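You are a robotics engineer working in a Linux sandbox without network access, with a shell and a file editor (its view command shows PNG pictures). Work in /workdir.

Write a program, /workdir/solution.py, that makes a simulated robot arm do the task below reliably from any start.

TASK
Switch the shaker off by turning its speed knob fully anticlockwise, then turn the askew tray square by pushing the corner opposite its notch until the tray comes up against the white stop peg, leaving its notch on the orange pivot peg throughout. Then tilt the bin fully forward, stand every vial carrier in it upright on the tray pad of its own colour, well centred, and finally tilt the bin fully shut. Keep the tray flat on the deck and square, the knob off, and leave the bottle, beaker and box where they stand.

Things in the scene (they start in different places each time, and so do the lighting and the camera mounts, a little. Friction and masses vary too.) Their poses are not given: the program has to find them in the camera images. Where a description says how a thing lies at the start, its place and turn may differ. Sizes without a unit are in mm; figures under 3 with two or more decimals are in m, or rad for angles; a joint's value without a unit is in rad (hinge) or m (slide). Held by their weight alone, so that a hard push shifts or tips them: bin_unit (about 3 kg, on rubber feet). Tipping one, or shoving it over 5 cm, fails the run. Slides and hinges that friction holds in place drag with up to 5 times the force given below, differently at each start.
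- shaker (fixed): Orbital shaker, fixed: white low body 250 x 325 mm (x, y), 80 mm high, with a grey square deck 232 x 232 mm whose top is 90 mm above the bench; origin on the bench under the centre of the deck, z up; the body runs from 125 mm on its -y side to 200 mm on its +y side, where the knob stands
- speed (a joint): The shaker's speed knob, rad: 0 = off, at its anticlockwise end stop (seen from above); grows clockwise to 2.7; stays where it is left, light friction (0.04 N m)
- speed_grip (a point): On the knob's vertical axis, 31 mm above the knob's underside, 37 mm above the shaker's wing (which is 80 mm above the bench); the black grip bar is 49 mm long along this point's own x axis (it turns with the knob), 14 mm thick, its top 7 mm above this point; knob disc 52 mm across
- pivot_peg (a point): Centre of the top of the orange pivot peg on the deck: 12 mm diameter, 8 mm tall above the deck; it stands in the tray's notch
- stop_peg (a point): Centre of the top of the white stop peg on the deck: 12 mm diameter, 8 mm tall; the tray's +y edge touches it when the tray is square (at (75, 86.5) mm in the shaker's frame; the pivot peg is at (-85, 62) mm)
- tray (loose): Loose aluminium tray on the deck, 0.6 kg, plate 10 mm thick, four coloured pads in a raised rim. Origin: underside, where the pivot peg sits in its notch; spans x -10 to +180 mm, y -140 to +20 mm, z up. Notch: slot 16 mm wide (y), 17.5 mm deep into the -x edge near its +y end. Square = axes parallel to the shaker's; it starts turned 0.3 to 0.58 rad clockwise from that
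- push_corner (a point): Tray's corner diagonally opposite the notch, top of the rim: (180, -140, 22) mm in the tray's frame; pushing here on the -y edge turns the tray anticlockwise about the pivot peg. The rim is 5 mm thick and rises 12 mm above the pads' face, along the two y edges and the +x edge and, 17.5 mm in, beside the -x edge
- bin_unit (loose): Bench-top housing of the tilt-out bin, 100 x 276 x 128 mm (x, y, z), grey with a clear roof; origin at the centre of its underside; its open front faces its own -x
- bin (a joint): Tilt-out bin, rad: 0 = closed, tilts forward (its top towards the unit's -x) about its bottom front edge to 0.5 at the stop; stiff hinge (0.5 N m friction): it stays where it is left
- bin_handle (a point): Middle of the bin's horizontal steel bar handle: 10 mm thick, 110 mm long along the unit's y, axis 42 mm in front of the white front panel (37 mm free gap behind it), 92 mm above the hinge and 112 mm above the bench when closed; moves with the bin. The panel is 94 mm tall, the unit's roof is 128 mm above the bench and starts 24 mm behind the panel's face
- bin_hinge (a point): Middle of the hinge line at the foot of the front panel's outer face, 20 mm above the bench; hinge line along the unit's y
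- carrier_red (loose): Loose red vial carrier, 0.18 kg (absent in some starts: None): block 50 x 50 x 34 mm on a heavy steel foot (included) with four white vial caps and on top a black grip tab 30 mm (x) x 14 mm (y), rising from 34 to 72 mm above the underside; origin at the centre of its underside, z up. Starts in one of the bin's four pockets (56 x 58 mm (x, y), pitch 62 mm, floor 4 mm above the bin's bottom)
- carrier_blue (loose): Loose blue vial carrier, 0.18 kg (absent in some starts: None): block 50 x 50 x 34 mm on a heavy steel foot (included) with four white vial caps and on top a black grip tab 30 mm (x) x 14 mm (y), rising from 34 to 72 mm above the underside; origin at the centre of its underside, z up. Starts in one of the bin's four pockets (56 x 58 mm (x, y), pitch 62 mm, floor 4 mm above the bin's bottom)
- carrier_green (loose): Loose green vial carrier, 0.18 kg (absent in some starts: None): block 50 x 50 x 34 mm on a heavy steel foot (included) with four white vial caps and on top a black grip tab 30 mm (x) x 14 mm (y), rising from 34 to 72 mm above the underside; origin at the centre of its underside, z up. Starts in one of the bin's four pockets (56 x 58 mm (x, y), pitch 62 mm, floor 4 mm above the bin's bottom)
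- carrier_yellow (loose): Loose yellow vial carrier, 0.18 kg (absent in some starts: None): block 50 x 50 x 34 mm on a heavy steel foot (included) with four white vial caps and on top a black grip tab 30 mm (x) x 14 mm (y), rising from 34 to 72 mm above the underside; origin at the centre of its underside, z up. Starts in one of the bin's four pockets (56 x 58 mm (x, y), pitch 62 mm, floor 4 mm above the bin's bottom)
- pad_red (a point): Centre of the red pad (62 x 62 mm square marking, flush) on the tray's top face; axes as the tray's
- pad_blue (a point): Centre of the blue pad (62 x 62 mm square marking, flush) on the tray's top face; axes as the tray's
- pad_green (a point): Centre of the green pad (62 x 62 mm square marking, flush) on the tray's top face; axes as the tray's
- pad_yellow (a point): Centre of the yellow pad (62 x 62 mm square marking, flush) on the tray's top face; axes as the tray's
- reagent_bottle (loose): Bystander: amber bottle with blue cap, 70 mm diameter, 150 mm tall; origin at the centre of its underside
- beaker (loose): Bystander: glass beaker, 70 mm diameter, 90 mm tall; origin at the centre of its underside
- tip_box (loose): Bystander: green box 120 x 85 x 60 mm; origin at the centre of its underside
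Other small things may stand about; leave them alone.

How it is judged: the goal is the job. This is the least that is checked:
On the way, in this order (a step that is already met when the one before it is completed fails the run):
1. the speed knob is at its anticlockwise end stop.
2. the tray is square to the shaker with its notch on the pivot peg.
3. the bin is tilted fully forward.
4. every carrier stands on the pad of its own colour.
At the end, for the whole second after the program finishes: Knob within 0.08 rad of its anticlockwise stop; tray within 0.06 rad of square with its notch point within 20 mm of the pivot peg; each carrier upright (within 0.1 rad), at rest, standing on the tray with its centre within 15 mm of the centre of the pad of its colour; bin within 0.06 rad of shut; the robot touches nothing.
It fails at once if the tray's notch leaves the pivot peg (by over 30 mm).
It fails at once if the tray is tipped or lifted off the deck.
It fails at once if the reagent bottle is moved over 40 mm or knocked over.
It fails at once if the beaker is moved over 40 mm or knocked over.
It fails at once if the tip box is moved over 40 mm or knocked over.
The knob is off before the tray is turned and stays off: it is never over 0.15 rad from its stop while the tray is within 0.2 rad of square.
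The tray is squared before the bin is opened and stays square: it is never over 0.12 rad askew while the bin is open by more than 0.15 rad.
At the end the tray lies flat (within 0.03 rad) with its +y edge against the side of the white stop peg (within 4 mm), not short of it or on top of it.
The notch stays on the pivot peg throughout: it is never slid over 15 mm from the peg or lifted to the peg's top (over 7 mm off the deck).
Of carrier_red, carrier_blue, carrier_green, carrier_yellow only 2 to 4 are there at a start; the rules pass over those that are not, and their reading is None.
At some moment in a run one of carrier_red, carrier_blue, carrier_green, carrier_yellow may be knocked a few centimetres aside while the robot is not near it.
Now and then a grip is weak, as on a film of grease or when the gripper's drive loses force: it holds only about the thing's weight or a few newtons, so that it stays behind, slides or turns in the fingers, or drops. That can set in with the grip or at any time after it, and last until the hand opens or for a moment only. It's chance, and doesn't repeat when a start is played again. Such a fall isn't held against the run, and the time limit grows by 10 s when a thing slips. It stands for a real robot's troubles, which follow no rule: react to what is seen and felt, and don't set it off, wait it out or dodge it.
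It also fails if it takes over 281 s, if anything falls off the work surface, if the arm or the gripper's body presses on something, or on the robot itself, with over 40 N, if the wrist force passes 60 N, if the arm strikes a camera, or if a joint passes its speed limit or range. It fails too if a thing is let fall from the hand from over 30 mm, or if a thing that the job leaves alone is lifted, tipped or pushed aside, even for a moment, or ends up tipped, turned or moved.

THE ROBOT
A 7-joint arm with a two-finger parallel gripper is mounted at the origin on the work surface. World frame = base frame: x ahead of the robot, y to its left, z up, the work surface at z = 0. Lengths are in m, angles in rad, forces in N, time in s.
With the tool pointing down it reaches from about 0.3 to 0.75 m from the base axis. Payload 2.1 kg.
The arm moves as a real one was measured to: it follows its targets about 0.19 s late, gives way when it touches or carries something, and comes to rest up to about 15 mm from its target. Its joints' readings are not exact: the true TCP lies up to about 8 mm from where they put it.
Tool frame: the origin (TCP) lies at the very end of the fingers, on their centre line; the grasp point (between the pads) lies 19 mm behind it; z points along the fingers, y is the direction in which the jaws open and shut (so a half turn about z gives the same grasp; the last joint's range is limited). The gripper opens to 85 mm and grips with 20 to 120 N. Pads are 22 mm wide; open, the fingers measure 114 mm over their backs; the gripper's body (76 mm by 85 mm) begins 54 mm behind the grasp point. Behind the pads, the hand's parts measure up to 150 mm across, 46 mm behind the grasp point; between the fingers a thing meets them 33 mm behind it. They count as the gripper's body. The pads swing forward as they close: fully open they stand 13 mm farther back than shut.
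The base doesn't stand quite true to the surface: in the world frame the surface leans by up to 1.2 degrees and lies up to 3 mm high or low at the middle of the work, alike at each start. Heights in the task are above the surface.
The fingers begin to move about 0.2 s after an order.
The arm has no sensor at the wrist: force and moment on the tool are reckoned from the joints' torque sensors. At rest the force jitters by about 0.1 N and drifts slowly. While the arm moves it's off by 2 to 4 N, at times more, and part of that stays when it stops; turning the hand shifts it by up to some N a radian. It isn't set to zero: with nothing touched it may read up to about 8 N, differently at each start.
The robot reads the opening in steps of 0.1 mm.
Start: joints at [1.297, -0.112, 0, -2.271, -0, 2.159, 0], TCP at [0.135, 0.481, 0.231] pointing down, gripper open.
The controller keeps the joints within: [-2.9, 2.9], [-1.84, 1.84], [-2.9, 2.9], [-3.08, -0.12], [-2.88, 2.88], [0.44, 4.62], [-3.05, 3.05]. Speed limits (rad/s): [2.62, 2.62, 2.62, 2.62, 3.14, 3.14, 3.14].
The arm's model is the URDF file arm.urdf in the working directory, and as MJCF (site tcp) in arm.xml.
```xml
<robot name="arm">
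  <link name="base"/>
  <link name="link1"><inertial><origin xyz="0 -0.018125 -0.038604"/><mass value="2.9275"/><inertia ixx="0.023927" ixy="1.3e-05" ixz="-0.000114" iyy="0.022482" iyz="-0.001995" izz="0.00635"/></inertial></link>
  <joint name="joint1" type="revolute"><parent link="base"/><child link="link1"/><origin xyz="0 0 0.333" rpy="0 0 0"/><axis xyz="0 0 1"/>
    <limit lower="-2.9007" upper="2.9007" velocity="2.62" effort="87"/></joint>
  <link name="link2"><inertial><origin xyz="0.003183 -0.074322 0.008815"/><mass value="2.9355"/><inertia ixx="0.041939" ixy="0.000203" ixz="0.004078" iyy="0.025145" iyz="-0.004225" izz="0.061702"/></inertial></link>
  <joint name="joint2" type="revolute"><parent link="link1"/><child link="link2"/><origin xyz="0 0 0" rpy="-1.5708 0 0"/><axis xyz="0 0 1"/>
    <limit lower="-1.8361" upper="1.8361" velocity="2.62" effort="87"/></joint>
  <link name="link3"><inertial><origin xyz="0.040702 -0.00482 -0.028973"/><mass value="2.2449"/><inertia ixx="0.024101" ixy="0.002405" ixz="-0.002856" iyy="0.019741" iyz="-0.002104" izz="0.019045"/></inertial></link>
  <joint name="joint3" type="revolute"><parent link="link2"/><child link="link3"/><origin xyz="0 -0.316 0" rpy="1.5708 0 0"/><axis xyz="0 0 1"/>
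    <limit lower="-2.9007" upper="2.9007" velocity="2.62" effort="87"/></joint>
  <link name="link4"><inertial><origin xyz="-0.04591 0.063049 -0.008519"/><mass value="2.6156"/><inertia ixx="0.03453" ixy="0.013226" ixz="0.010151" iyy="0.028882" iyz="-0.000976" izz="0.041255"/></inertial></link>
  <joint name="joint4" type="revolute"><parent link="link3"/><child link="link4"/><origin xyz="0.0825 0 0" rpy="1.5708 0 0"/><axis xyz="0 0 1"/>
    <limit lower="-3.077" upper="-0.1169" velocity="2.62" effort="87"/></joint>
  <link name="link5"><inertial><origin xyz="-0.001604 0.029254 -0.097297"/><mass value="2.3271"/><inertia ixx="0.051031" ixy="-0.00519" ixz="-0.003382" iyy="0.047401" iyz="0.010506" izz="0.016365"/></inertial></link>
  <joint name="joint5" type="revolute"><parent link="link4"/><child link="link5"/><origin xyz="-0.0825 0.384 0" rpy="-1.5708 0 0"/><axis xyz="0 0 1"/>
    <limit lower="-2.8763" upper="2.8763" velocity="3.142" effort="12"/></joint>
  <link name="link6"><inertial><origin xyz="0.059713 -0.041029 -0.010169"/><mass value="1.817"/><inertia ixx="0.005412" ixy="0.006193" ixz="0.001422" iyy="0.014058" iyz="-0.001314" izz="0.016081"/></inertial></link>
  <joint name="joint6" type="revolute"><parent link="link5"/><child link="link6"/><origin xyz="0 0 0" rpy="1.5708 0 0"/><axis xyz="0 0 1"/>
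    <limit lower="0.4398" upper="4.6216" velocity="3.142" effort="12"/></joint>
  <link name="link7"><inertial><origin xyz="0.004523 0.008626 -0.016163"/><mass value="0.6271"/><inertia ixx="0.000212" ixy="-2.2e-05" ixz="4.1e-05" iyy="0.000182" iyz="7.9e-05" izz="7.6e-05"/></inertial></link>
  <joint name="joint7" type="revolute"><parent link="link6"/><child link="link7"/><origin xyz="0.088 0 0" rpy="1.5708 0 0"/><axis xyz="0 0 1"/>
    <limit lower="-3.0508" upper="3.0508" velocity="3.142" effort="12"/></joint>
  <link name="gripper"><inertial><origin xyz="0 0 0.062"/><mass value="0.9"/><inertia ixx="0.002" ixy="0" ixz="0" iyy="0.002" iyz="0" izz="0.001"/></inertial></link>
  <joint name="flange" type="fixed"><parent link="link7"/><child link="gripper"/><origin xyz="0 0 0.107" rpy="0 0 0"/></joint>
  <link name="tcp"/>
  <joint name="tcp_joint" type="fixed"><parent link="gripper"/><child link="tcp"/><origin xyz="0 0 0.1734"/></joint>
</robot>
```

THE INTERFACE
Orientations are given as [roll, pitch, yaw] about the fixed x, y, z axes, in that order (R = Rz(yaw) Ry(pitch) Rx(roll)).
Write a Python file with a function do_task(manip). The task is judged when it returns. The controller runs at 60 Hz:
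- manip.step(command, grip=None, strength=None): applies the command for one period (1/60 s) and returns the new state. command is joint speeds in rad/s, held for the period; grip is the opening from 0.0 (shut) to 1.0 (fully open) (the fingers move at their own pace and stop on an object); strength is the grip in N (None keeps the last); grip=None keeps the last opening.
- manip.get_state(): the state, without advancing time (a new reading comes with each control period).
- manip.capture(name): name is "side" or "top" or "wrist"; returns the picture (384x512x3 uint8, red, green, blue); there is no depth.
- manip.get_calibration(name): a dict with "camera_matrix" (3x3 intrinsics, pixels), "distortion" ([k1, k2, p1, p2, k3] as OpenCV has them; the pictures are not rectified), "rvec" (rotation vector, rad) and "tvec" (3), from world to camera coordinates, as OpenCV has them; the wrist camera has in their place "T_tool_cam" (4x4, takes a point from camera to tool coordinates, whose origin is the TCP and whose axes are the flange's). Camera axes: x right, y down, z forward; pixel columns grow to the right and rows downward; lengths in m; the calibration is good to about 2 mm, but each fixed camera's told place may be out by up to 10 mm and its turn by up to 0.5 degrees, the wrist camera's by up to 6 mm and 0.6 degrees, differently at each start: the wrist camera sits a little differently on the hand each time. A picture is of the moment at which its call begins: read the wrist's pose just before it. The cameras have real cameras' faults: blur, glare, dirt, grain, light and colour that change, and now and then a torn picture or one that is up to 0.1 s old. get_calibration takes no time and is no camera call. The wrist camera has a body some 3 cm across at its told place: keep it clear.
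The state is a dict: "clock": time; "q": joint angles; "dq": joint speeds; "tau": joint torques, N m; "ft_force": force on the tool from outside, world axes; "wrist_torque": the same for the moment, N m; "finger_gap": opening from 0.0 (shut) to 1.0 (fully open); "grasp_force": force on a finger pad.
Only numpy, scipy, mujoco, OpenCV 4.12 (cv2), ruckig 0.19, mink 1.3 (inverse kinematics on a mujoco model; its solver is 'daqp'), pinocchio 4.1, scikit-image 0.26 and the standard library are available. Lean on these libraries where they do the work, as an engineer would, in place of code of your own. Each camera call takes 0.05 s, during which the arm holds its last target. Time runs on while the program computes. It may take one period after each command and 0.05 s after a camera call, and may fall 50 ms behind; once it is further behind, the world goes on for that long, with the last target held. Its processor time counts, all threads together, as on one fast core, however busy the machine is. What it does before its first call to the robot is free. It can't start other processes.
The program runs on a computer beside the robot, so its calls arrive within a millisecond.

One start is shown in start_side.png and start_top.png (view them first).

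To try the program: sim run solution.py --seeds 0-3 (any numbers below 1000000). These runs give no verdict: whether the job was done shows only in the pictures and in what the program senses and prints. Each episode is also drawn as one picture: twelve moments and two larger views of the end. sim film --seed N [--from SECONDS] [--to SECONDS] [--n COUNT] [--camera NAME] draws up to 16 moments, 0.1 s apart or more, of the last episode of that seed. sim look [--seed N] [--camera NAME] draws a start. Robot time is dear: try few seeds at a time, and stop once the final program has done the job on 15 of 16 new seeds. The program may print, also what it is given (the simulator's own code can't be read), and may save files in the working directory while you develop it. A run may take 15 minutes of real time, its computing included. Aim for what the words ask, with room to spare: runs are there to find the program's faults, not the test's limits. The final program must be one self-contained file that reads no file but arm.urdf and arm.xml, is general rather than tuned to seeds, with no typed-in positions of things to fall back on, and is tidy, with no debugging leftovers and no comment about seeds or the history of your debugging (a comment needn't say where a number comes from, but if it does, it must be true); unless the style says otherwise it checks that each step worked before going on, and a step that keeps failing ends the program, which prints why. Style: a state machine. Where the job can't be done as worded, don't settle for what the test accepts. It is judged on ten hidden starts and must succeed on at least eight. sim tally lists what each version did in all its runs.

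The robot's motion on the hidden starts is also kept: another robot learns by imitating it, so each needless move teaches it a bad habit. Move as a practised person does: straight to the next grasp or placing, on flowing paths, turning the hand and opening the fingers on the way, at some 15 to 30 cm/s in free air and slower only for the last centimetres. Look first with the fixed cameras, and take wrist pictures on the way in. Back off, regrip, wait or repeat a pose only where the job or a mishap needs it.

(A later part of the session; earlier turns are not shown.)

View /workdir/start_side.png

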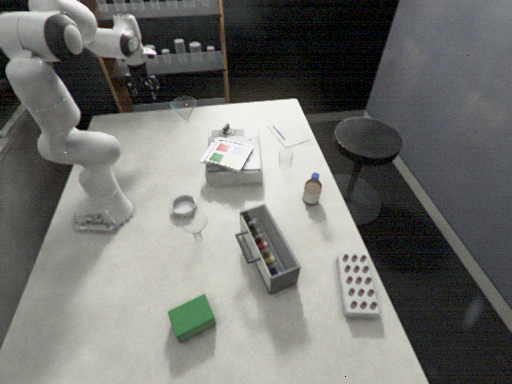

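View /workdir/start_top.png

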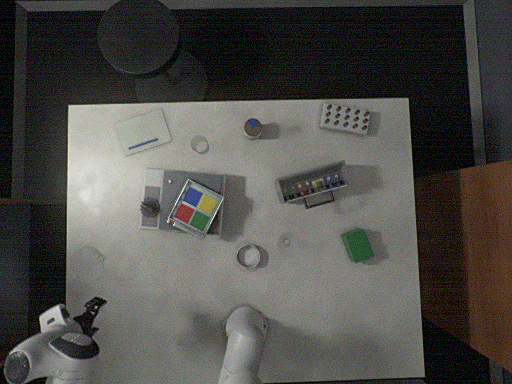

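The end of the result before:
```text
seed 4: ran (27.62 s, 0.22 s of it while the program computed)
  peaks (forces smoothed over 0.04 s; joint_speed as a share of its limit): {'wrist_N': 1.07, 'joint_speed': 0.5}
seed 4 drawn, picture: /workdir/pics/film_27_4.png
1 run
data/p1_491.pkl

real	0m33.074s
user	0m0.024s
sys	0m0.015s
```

```bash
cd /workdir; python - <<'E'
import pickle,cv2,numpy as np,sys
sys.path.insert(0,'dev'); from arm0 import *
np.set_printoptions(precision=4,suppress=True,linewidth=200)
d=pickle.load(open('data/p1_491.pkl','rb'))
o=[p['img'][...,::-1] for p in d['pics'][1:]]
cv2.imwrite('/tmp/a.png',np.vstack([np.hstack([cv2.resize(x,None,fx=1.8,fy=1.8,interpolation=cv2.INTER_CUBIC) for x in o[i:i+2]]) for i in (0,2)]))
o=o[4:]
cv2.imwrite('/tmp/b.png',np.vstack([np.hstack([cv2.resize(x,None,fx=1.5,fy=1.5,interpolation=cv2.INTER_CUBIC) for x in o[i:i+2]]) for i in (0,2,4)]))
L=d['log']
for l in L[:900:12]: print('%.2f'%l['clock'],(l['qt']-l['q'])*1000//1,l['dq'].round(2),((l['x'][:3]-l['T'][:3,3])*1000).round(1),l['ft_force'].round(1),l['wrist_torque'][2].round(2),round(l['finger_gap'],2))
E
```

View /tmp/a.png

View /tmp/b.png

View /workdir/pics/film_27_4.png

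```text
0.28 [ 0. -3.  0. -4.  0.  4. -1.] [ 0. -0. -0.  0.  0. -0. -0.] [-0. -0. -0.] [-5.2 -1.2 -1.1] -0.31 1.0
0.47 [-5. -3. -1. -4. -1.  4.  1.] [ 0.  0.  0.  0.  0. -0. -0.] [ 2.1 -0.4  0.2] [-5.2 -1.2 -1.2] -0.32 1.0
0.68 [-25.  -1.  -1.   1.  -1.   1.   8.] [-0.04 -0.    0.    0.   -0.   -0.    0.  ] [12.1 -2.5  1.1] [-5.2  0.4 -0.9] -0.27 1.0
0.88 [-50.   5.  -1.  13.  -1.  -5.  19.] [-0.18 -0.   -0.   -0.   -0.    0.    0.05] [25.  -4.2  3. ] [-3.9  0.6 -1.9] -0.18 1.0
1.07 [-73.  21.   0.  39.  -1. -16.  32.] [-0.32  0.   -0.01  0.03 -0.   -0.    0.09] [37.2 -4.2  5.6] [-4.3  0.4 -1.7] -0.22 1.0
1.27 [-88.  46.   2.  70.  -1. -31.  45.] [-0.43  0.08 -0.01  0.14  0.   -0.    0.14] [46.6 -5.4  5.4] [-5.5  0.3 -1. ] -0.28 1.0
1.48 [-94.  70.   3. 102.  -1. -52.  59.] [-0.48  0.19 -0.01  0.27  0.   -0.04  0.2 ] [51.4 -7.4  5.4] [-5.5  0.8 -1.2] -0.28 1.0
1.68 [-88.  88.   4. 129.   0. -64.  70.] [-0.48  0.29 -0.01  0.41  0.   -0.11  0.25] [52.2 -6.8  5.5] [-5.1  1.9 -1. ] -0.29 1.0
1.88 [-74.  97.   5. 145.   0. -70.  74.] [-0.42  0.35 -0.    0.5   0.   -0.15  0.29] [48.4 -5.   5. ] [-5.3  1.6 -1.4] -0.31 1.0
2.08 [-56.  94.   5. 143.   0. -71.  69.] [-0.33  0.36 -0.    0.52 -0.   -0.17  0.28] [40.  -2.8  4.4] [-3.5  0.5 -0.3] -0.21 1.0
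2.27 [-37.  77.   5. 123.   0. -66.  56.] [-0.22  0.32 -0.    0.46 -0.   -0.15  0.24] [28.4 -0.5  4.1] [-6.1  2.5 -1.9] -0.39 1.0
2.48 [-21.  52.   6.  88.  -1. -55.  38.] [-0.13  0.22 -0.    0.33 -0.   -0.11  0.16] [15.6  1.1  3.9] [-4.3  2.6 -1.3] -0.31 1.0
2.67 [-10.  27.   6.  52.   0. -42.  21.] [-0.04  0.11  0.    0.17 -0.   -0.06  0.08] [5.1 1.6 3.8] [-5.1  1.3 -1. ] -0.29 1.0
2.88 [ -6.  14.   6.  33.   0. -36.  12.] [-0.    0.02  0.    0.04 -0.   -0.02  0.02] [0.8 0.8 3.6] [-4.4  2.2 -0.6] -0.28 1.0
3.08 [ -6.  12.   6.  30.   0. -34.  10.] [-0.  0. -0.  0. -0. -0.  0.] [0.4 0.5 3.3] [-4.7  1.5 -0.6] -0.25 1.0
3.27 [ -6.  12.   6.  30.   0. -33.   9.] [-0. -0. -0.  0.  0. -0.  0.] [0.4 0.5 3.2] [-4.8  1.4 -0.7] -0.26 1.0
3.48 [ -6.  12.   6.  30.  -1. -33.   9.] [ 0.  0. -0.  0.  0. -0. -0.] [0.4 0.5 3.2] [-4.2  1.3 -0.5] -0.24 1.0
3.73 [ -6.  13.   6.  29.  -1. -33.   9.] [ 0.  0.  0.  0.  0. -0.  0.] [0.4 0.5 2.8] [-4.2  1.4 -0.5] -0.23 1.0
3.92 [ -6.  16.   6.  20.  -1. -19.   9.] [-0.    0.01  0.    0.    0.   -0.    0.  ] [ 0.5  0.5 -2.6] [-4.   1.8 -0.7] -0.25 1.0
4.12 [-6. 19.  6. -3.  0. 14.  9.] [ 0.    0.06 -0.   -0.   -0.   -0.   -0.  ] [  0.8   0.8 -12.7] [-3.2  1.3  1. ] -0.19 1.0
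4.33 [ -6.  19.   6. -29.  -1.  54.   9.] [ 0.    0.1   0.   -0.07  0.    0.14  0.  ] [  1.7   1.6 -21.1] [-3.2  0.7  0.1] -0.17 1.0
4.53 [ -6.  18.   6. -33.  -1.  60.   9.] [ 0.    0.12  0.   -0.14  0.    0.25  0.  ] [  1.3   1.2 -21.5] [-3.8  1.2 -1. ] -0.21 1.0
4.72 [ -6.  12.   6. -25.  -1.  49.   9.] [-0.    0.11  0.   -0.12 -0.    0.22 -0.  ] [  1.3   1.3 -15.2] [-4.1  2.  -0.1] -0.28 1.0
4.92 [ -6.   3.   6. -16.   0.  32.   9.] [-0.    0.07  0.   -0.06 -0.    0.13  0.  ] [ 1.5  1.4 -6.6] [-3.1  3.2 -0.5] -0.27 1.0
5.12 [ -6.  -4.   6. -10.  -1.  19.   9.] [ 0.    0.02 -0.   -0.01 -0.    0.03  0.  ] [ 1.5  1.6 -0.2] [-4.6  2.7 -1.9] -0.31 1.0
5.33 [-6. -5.  6. -9. -1. 17.  9.] [ 0. -0.  0. -0.  0.  0. -0.] [1.4 1.4 0.4] [-4.1  2.3 -0.8] -0.28 1.0
5.53 [-6. -5.  6. -9.  0. 17.  9.] [-0. -0.  0. -0.  0.  0. -0.] [1.4 1.4 0.4] [-4.1  2.4 -0.8] -0.29 1.0
5.72 [-6. -5.  6. -9.  0. 17.  9.] [-0. -0.  0. -0. -0. -0.  0.] [1.3 1.5 0.4] [-4.1  2.5 -0.9] -0.28 1.0
5.97 [-6. -5.  6. -9.  0. 17.  9.] [ 0. -0.  0.  0. -0.  0. -0.] [1.4 1.4 0.4] [-4.1  2.5 -0.9] -0.29 1.0
6.17 [-6. -5.  5. -9.  0. 17. 38.] [-0.   -0.    0.    0.   -0.   -0.    0.05] [1.4 1.4 0.4] [-3.9  2.4 -1.1] -0.29 1.0
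6.38 [ -6.  -5.   5.  -9.   0.  17. 137.] [-0.   -0.    0.   -0.    0.   -0.    0.46] [1.4 1.4 0.4] [-4.6  0.   0.6] -0.21 1.0
6.58 [ -6.  -5.   5.  -9.   0.  16. 248.] [ 0.    0.   -0.    0.   -0.    0.    1.05] [1.4 1.4 0.4] [-4.4  2.5 -0.4] -0.29 1.0
6.78 [ -6.  -5.   5.  -9.   0.  17. 309.] [-0.    0.   -0.    0.    0.    0.    1.47] [1.4 1.4 0.4] [-3.6  2.7 -0.3] -0.24 1.0
6.97 [ -6.  -5.   5.  -9.   0.  16. 292.] [ 0.    0.   -0.   -0.   -0.    0.    1.52] [1.4 1.4 0.4] [-2.2  0.9 -2.2] -0.09 1.0
7.17 [ -6.  -5.   5.  -9.   0.  17. 203.] [ 0.   -0.   -0.    0.   -0.   -0.    1.17] [1.3 1.4 0.4] [-1.4  2.4 -0.4] -0.15 1.0
7.38 [-6. -5.  6. -9.  0. 17. 88.] [-0.    0.   -0.   -0.    0.   -0.    0.59] [1.3 1.4 0.4] [-1.3  3.8 -0.5] -0.21 1.0
7.58 [-6. -5.  6. -9. -1. 16. 24.] [ 0.    0.    0.    0.   -0.    0.    0.13] [1.4 1.4 0.4] [-2.6  3.  -1.8] -0.12 1.0
7.78 [-6. -5.  6. -9.  0. 17. 11.] [-0.   -0.    0.    0.   -0.    0.    0.02] [1.3 1.4 0.4] [-2.1  3.  -2.8] -0.13 1.0
7.97 [-6. -5.  6. -9. -1. 17.  9.] [ 0.  0. -0.  0.  0.  0.  0.] [1.3 1.4 0.4] [-1.6  3.4 -2.7] -0.17 1.0
8.18 [-6. -5.  6. -9. -1. 16.  9.] [-0. -0.  0. -0. -0.  0.  0.] [1.3 1.4 0.4] [-1.5  3.5 -2.8] -0.18 1.0
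8.43 [ -7.  -7.   6. -11.  -1.  17.   4.] [-0.  0. -0.  0.  0. -0. -0.] [1.3 0.6 0.7] [-1.4  3.7 -2.7] -0.19 1.0
8.62 [-22. -36.   6. -44.  -1.  20. -73.] [-0.01  0.   -0.   -0.01 -0.    0.   -0.05] [  0.5 -11.8   5.2] [-1.5  3.3 -2.3] -0.14 1.0
8.82 [ -49. -100.    6. -107.   -1.   24. -198.] [-0.13 -0.15 -0.   -0.17  0.    0.   -0.69] [ -2.9 -34.9  16.7] [-3.1  2.2 -2.5] -0.03 1.0
9.03 [ -68. -143.    5. -144.   -1.   20. -292.] [-0.29 -0.41 -0.   -0.4  -0.    0.   -1.28] [ -8.7 -50.3  23.9] [-2.1  3.9 -2.2] -0.18 1.0
9.22 [ -71. -143.    5. -135.    0.    6. -316.] [-0.37 -0.53 -0.   -0.48  0.    0.   -1.56] [-14.1 -51.3  22.4] [-1.1  3.5 -0.7] -0.23 1.0
9.43 [ -58. -110.    5.  -95.   -1.  -13. -260.] [-0.35 -0.47 -0.   -0.4  -0.   -0.   -1.41] [-15.7 -39.2  16.5] [-3.2  3.1 -1.1] -0.25 1.0
9.62 [ -31.  -64.    6.  -51.    0.  -21. -148.] [-0.22 -0.29  0.   -0.24  0.   -0.03 -0.91] [-13.4 -20.4   9.6] [-2.5  1.1 -0.8] -0.16 1.0
9.82 [-10. -30.   6. -22.  -1. -18. -50.] [-0.05 -0.11  0.   -0.09  0.   -0.   -0.3 ] [-9.5 -5.8  4.3] [-2.4  1.2 -0.9] -0.16 1.0
10.03 [ -8. -22.   6. -13.   0. -18. -23.] [ 0.    0.   -0.   -0.01  0.   -0.   -0.04] [-7.2 -3.7  4.1] [-3.8  2.9 -1.3] -0.24 1.0
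10.22 [ -8. -21.   6. -11.  -1. -18. -19.] [-0.    0.   -0.   -0.   -0.    0.   -0.01] [-6.7 -3.5  4.7] [-3.7  3.1 -1. ] -0.28 1.0
10.43 [ -8. -22.   6. -11.  -1. -18. -18.] [-0. -0.  0. -0.  0. -0. -0.] [-6.7 -3.4  4.7] [-4.3  2.8 -0.7] -0.28 1.0
10.68 [ -8. -22.   6. -11.   0. -18. -18.] [ 0.  0.  0. -0. -0. -0. -0.] [-6.7 -3.4  4.7] [-4.2  2.9 -0.6] -0.27 1.0
10.88 [ -8. -20.   6. -14.   0. -14. -18.] [-0. -0. -0. -0.  0. -0. -0.] [-6.7 -3.5  2.8] [-4.3  2.9 -0.8] -0.26 0.98
11.07 [ -8. -10.   6. -24.  -1.   9. -18.] [-0.   -0.    0.   -0.04 -0.   -0.    0.  ] [-5.4 -2.9 -4.6] [-3.5  2.7 -0.5] -0.24 0.66
11.28 [ -8.   9.   6. -31.  -1.  47. -18.] [ 0.    0.01 -0.   -0.1   0.    0.07 -0.  ] [ -0.5  -0.9 -14.6] [-4.3  3.1 -0.3] -0.3 0.4
11.47 [ -8.  25.   6. -29.   0.  63. -18.] [-0.    0.1  -0.   -0.14  0.    0.23  0.  ] [  1.8   0.1 -20.6] [-3.3  2.6 -0. ] -0.24 0.4
11.68 [ -8.  24.   6. -23.  -1.  57. -18.] [ 0.    0.15 -0.   -0.11 -0.    0.25  0.  ] [  2.2   0.2 -17.9] [-2.8  2.5 -0.9] -0.22 0.4
11.88 [ -8.  14.   6. -16.   0.  42. -18.] [ 0.    0.12 -0.   -0.07 -0.    0.18 -0.  ] [  2.3   0.3 -10.5] [-3.9  1.5 -0.8] -0.21 0.4
12.07 [ -8.   1.   6. -10.  -1.  25. -18.] [ 0.    0.06 -0.   -0.02 -0.    0.08 -0.  ] [ 2.1  0.3 -2.9] [-2.8  2.3 -1.1] -0.2 0.4
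12.28 [ -8.  -5.   6.  -9.  -1.  18. -18.] [-0.   -0.    0.   -0.    0.    0.01 -0.  ] [2.  0.2 0.2] [-2.9  3.2 -1.3] -0.28 0.4
12.47 [ -8.  -5.   6.  -9.  -1.  17. -18.] [ 0.  0. -0. -0.  0.  0.  0.] [1.8 0.2 0.2] [-2.9  3.5 -0.7] -0.29 0.4
12.68 [ -8.  -5.   6.  -9.  -1.  17. -18.] [-0.  0.  0.  0.  0. -0. -0.] [1.8 0.1 0.2] [-2.9  3.7 -0.7] -0.29 0.4
12.88 [ -8.  -4.   6.  -9.   0.  17. -18.] [ 0. -0. -0.  0.  0. -0.  0.] [1.8 0.1 0.1] [-3.   3.6 -0.6] -0.29 0.4
13.12 [ -8.  -5.   6.  -9.  -1.  17. -19.] [ 0.  0.  0.  0.  0. -0. -0.] [ 1.8 -0.3  0.4] [-2.9  3.6 -0.6] -0.28 0.4
13.32 [-19. -18.   6. -14.   0.   9. -29.] [-0.    0.    0.    0.    0.   -0.   -0.01] [ 1.8 -6.5  4.2] [-2.9  3.9 -0.4] -0.31 0.22
13.53 [-40. -47.   5. -25.  -1. -10. -48.] [-0.09 -0.02 -0.    0.   -0.    0.   -0.1 ] [  0.1 -18.8  13.4] [-4.6  3.3 -1.5] -0.3 0.0
13.72 [-52. -74.   5. -34.  -1. -40. -60.] [-0.2  -0.14  0.   -0.04  0.   -0.02 -0.2 ] [ -6.5 -27.5  20.7] [-2.5  3.3 -1.6] -0.24 0.0
13.93 [-52. -76.   5. -30.  -1. -51. -62.] [-0.24 -0.22 -0.   -0.05 -0.   -0.17 -0.24] [ -9.8 -27.7  21.4] [-2.1  2.8 -1.6] -0.21 0.0
14.12 [-42. -60.   5. -23.   0. -44. -52.] [-0.21 -0.2  -0.   -0.03 -0.   -0.16 -0.21] [-10.  -21.3  16.3] [-3.6  2.6 -2.4] -0.24 0.0
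14.32 [-26. -40.   6. -17.  -1. -32. -36.] [-0.13 -0.12  0.   -0.02 -0.   -0.09 -0.13] [ -9.2 -12.    9.6] [-4.3  2.1 -0.6] -0.25 0.0
14.53 [-13. -26.   6. -14.  -1. -23. -22.] [-0.03 -0.04  0.   -0.01  0.   -0.02 -0.04] [-8.4 -4.9  5. ] [-3.4  3.2 -0.5] -0.28 0.0
14.72 [-11. -24.   6. -12.  -1. -22. -20.] [ 0.   -0.    0.   -0.01  0.    0.   -0.  ] [-7.8 -4.   4.8] [-3.1  2.8 -0.8] -0.22 0.0
14.93 [-11. -24.   6. -11.   0. -22. -20.] [ 0.  0. -0. -0.  0. -0.  0.] [-7.5 -3.9  5.2] [-3.   2.2 -0.5] -0.21 0.0
15.12 [-11. -24.   6. -11.  -1. -22. -20.] [ 0.  0.  0.  0.  0. -0.  0.] [-7.4 -3.9  5.2] [-3.   2.  -0.6] -0.18 0.0
15.38 [-11. -24.   6. -11.  -1. -22. -20.] [-0.  0. -0. -0. -0.  0. -0.] [-7.5 -3.9  5.2] [-3.1  2.  -0.6] -0.19 0.0
```

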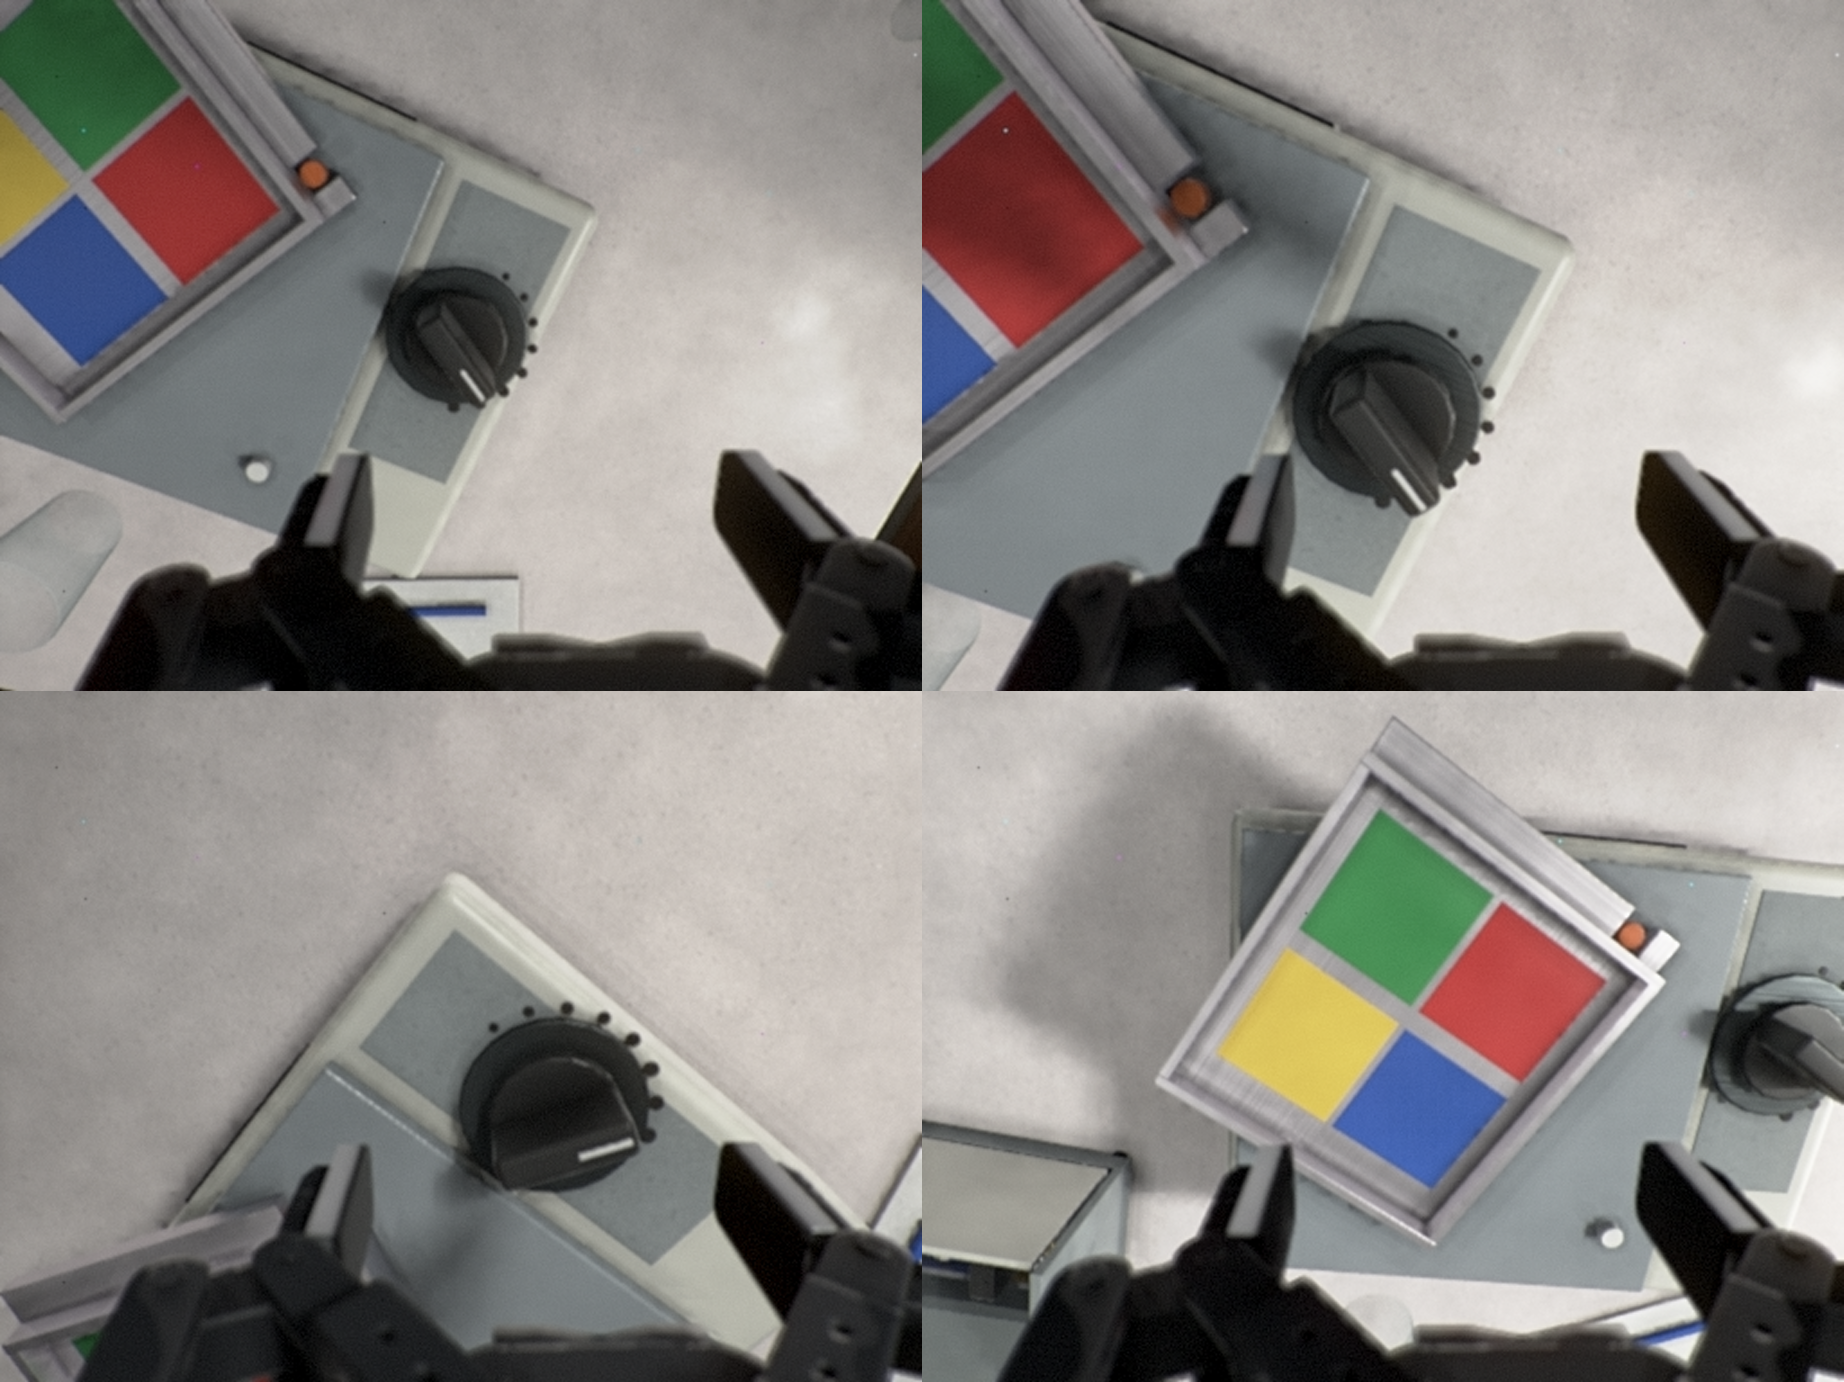

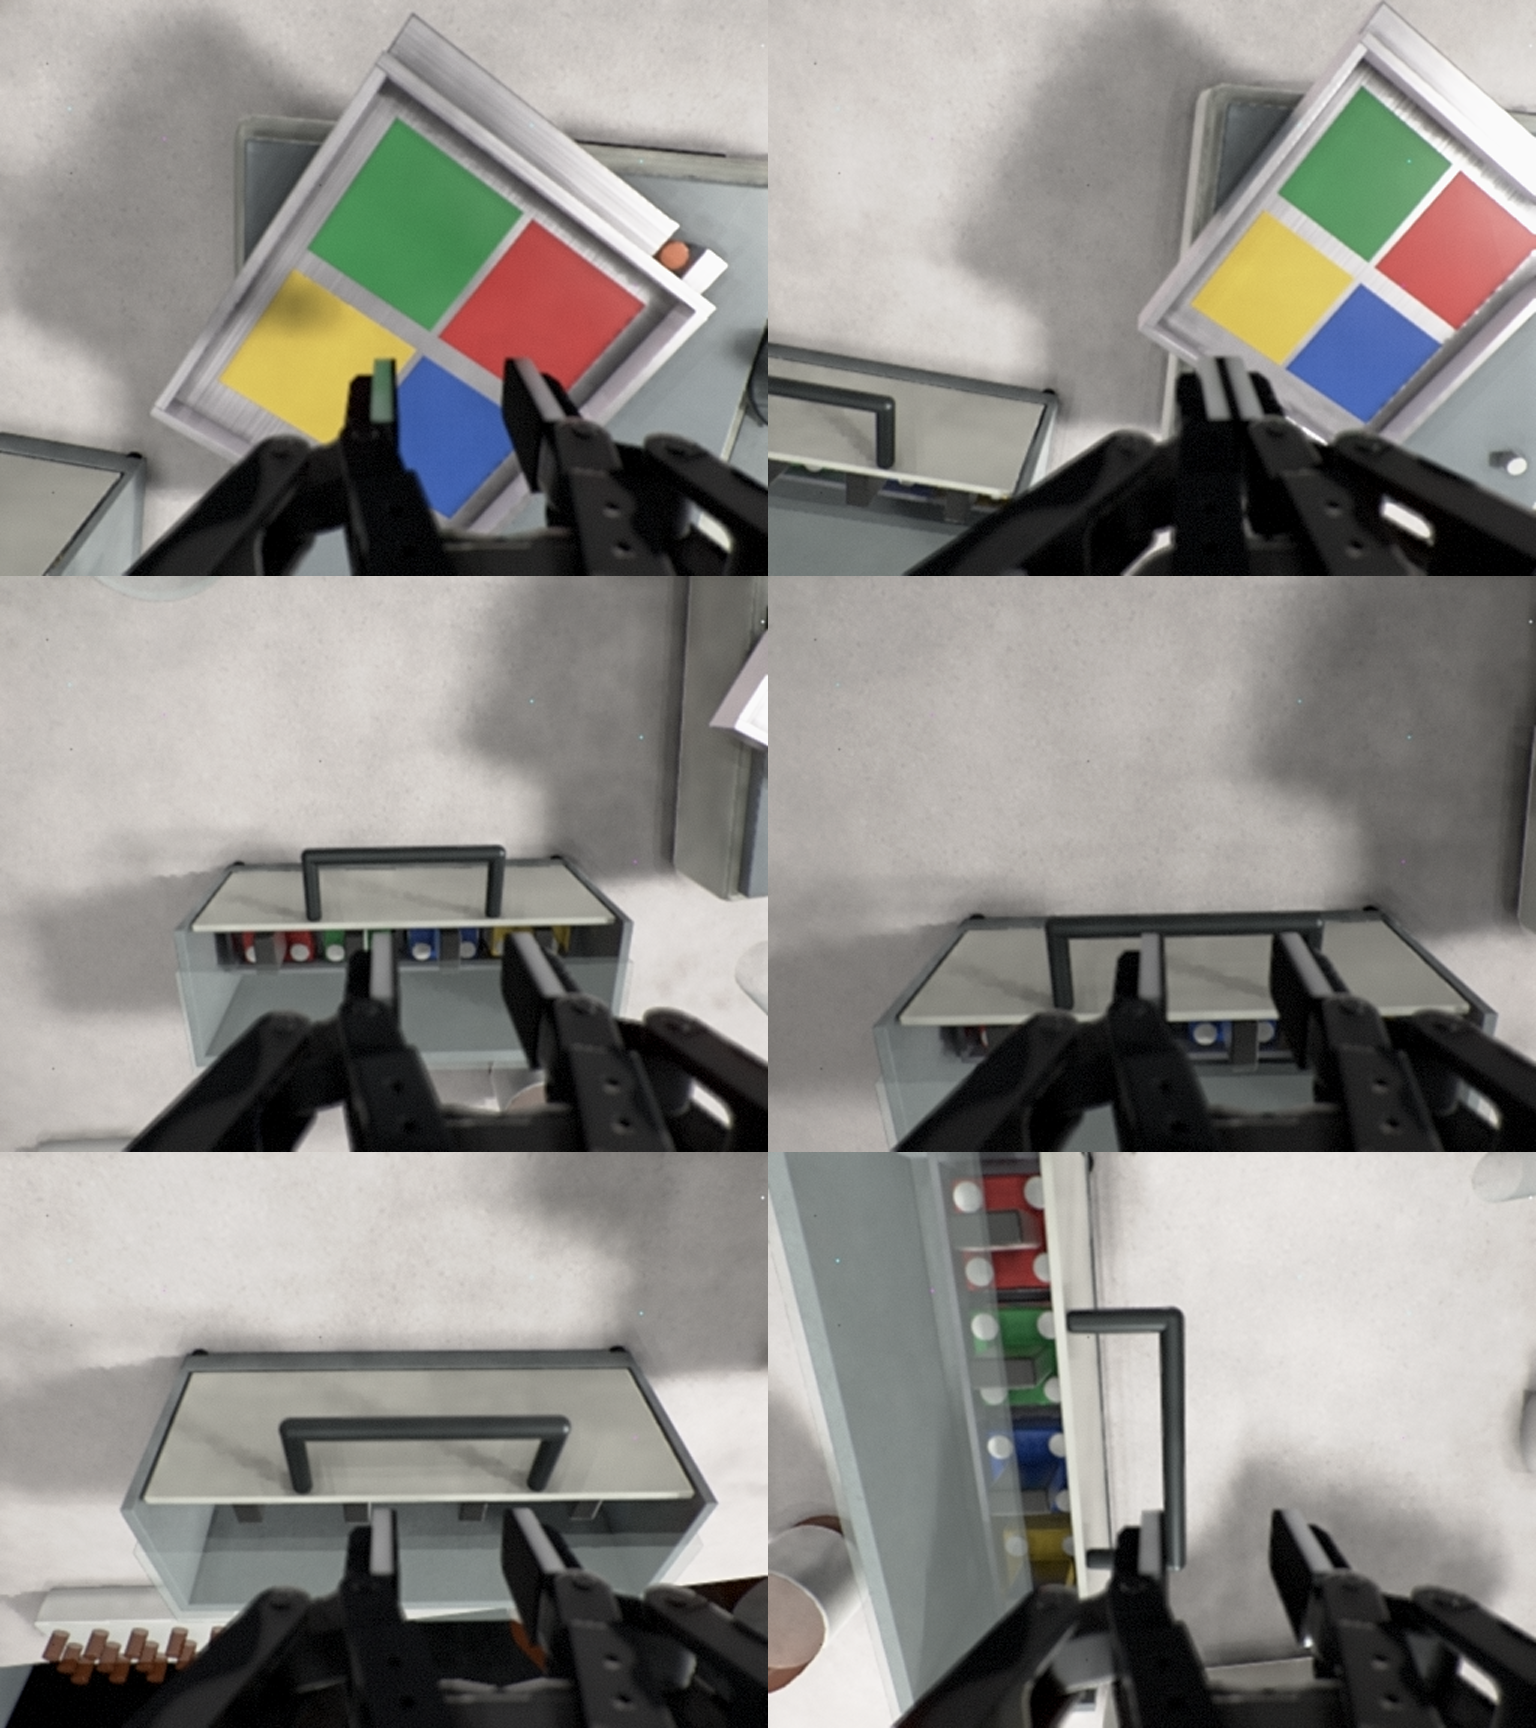

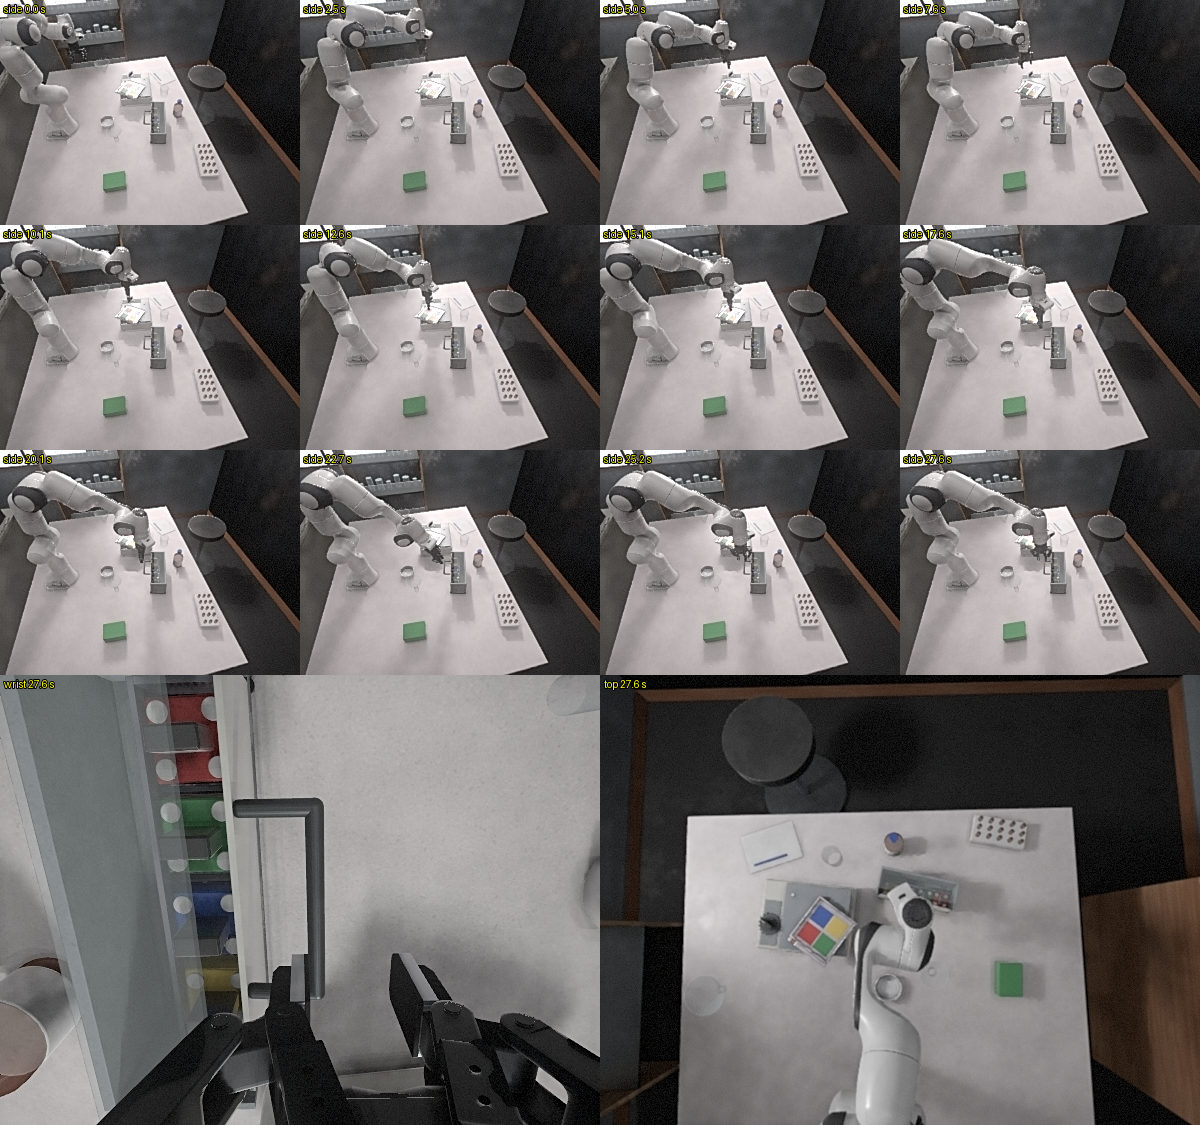

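```bash
cd /workdir; cat > dev/ident.py <<'E'
import pickle,numpy as np,mujoco
from scipy.signal import savgol_filter as sg
np.set_printoptions(precision=3,suppress=True,linewidth=200)
d=pickle.load(open('data/p1_491.pkl','rb')); L=d['log']
t=np.array([l['clock'] for l in L]); g=lambda k:np.array([l[k] for l in L])
T=np.arange(t[0],t[-1],1/60); f=lambda a:np.stack([np.interp(T,t,c) for c in a.T],1)
q,dq=f(g('q')),f(g('dq')); qt=g('qt')[np.searchsorted(t,T+1e-4)-1]
print('dq noise',g('dq')[-20:].std(0)*1e3,'q noise',g('q')[-10:].std(0)*1e3, 'dq vs diff',np.abs(np.gradient(q,axis=0)*60-dq).std(0))
ddq=sg(dq,9,2,deriv=1,delta=1/60,axis=0)
m=mujoco.MjModel.from_xml_path('arm.xml'); m.opt.gravity[:]=0; D=mujoco.MjData(m)
I=[];Js=[]
for i in range(len(T)):
    D.qpos[:]=q[i];D.qvel[:]=dq[i];D.qacc[:]=ddq[i]; mujoco.mj_inverse(m,D); I.append(D.qfrc_inverse.copy())
    J=np.zeros((6,7)); mujoco.mj_jacSite(m,D,J[:3],J[3:],0); Js.append(J)
I=np.array(I);Js=np.array(Js)
Kq=np.diag([40,30,50,25,35,25,10.]);Kd=np.diag([4,6,5,5,3,2,1.])
for kx in (400,750):
  Kx=np.diag([kx]*3+[15]*3);Kxd=np.diag([37]*3+[2]*3)
  for dl in range(0,6):
    e=np.roll(qt,dl,0)-q
    tau=np.array([(Kq+J.T@Kx@J)@a-(Kd+J.T@Kxd@J)@b for J,a,b in zip(Js,e,dq)])-I
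    out=[]
    for j in (0,1,3,5,6):
        k=abs(dq[:,j])>.02; A=np.c_[np.sign(dq[k,j]),dq[k,j],np.ones(k.sum())]; c=np.linalg.lstsq(A,tau[k,j],rcond=None)[0]; out+=[*c,(A@c-tau[k,j]).std()]
    print(kx,dl,np.array(out).round(2))
E
python dev/ident.py
```

```text
dq noise [0.642 0.652 0.955 1.06  0.914 0.729 1.075] q noise [0.024 0.023 0.038 0.024 0.03  0.021 0.021] dq vs diff [0.001 0.001 0.001 0.001 0.001 0.001 0.001]
400 0 [ 0.32 12.5  -0.26  0.88  1.52  0.21 -1.07  0.79  1.21  1.65  0.69  0.85  0.7   2.14  0.07  0.53  0.39  1.73  0.06  0.38]
400 1 [ 0.4   9.67 -0.28  0.65  1.38 -0.05 -1.05  0.63  1.08  1.42  0.65  0.71  0.77  1.52  0.06  0.46  0.38  1.36  0.02  0.28]
400 2 [ 0.47  6.82 -0.31  0.43  1.24 -0.34 -1.02  0.46  0.95  1.18  0.61  0.59  0.84  0.9   0.04  0.4   0.36  0.98 -0.01  0.19]
400 3 [ 0.54  3.94 -0.34  0.26  1.1  -0.64 -0.99  0.32  0.82  0.93  0.57  0.5   0.91  0.26  0.03  0.35  0.35  0.6  -0.05  0.1 ]
400 4 [ 0.61  1.05 -0.38  0.2   0.96 -0.95 -0.96  0.22  0.69  0.68  0.54  0.47  0.98 -0.38  0.02  0.32  0.33  0.22 -0.08  0.03]
400 5 [ 0.67 -1.87 -0.42  0.31  0.81 -1.28 -0.94  0.23  0.55  0.41  0.5   0.5   1.05 -1.03  0.01  0.31  0.32 -0.17 -0.12  0.06]
750 0 [-0.16 30.06 -1.06  1.87  2.97 -0.92 -1.75  2.62  2.6   2.89  1.27  2.07  0.35  1.83  0.36  1.4   0.39  1.73  0.06  0.38]
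750 1 [-0.01 25.63 -1.02  1.52  2.72 -1.08 -1.71  2.31  2.38  2.65  1.21  1.8   0.47  1.15  0.33  1.29  0.38  1.36  0.02  0.28]
750 2 [ 0.13 21.14 -0.99  1.19  2.48 -1.26 -1.67  2.    2.15  2.39  1.14  1.53  0.58  0.47  0.3   1.18  0.36  0.98 -0.01  0.19]
750 3 [ 0.26 16.62 -0.97  0.9   2.24 -1.46 -1.63  1.7   1.92  2.13  1.08  1.29  0.7  -0.23  0.27  1.08  0.35  0.6  -0.05  0.1 ]
750 4 [ 0.39 12.06 -0.95  0.66  2.   -1.68 -1.59  1.39  1.7   1.86  1.02  1.07  0.82 -0.93  0.24  0.98  0.33  0.22 -0.08  0.03]
750 5 [ 0.52  7.47 -0.94  0.5   1.75 -1.91 -1.56  1.1   1.47  1.58  0.97  0.9   0.95 -1.64  0.22  0.9   0.32 -0.17 -0.12  0.06]
```

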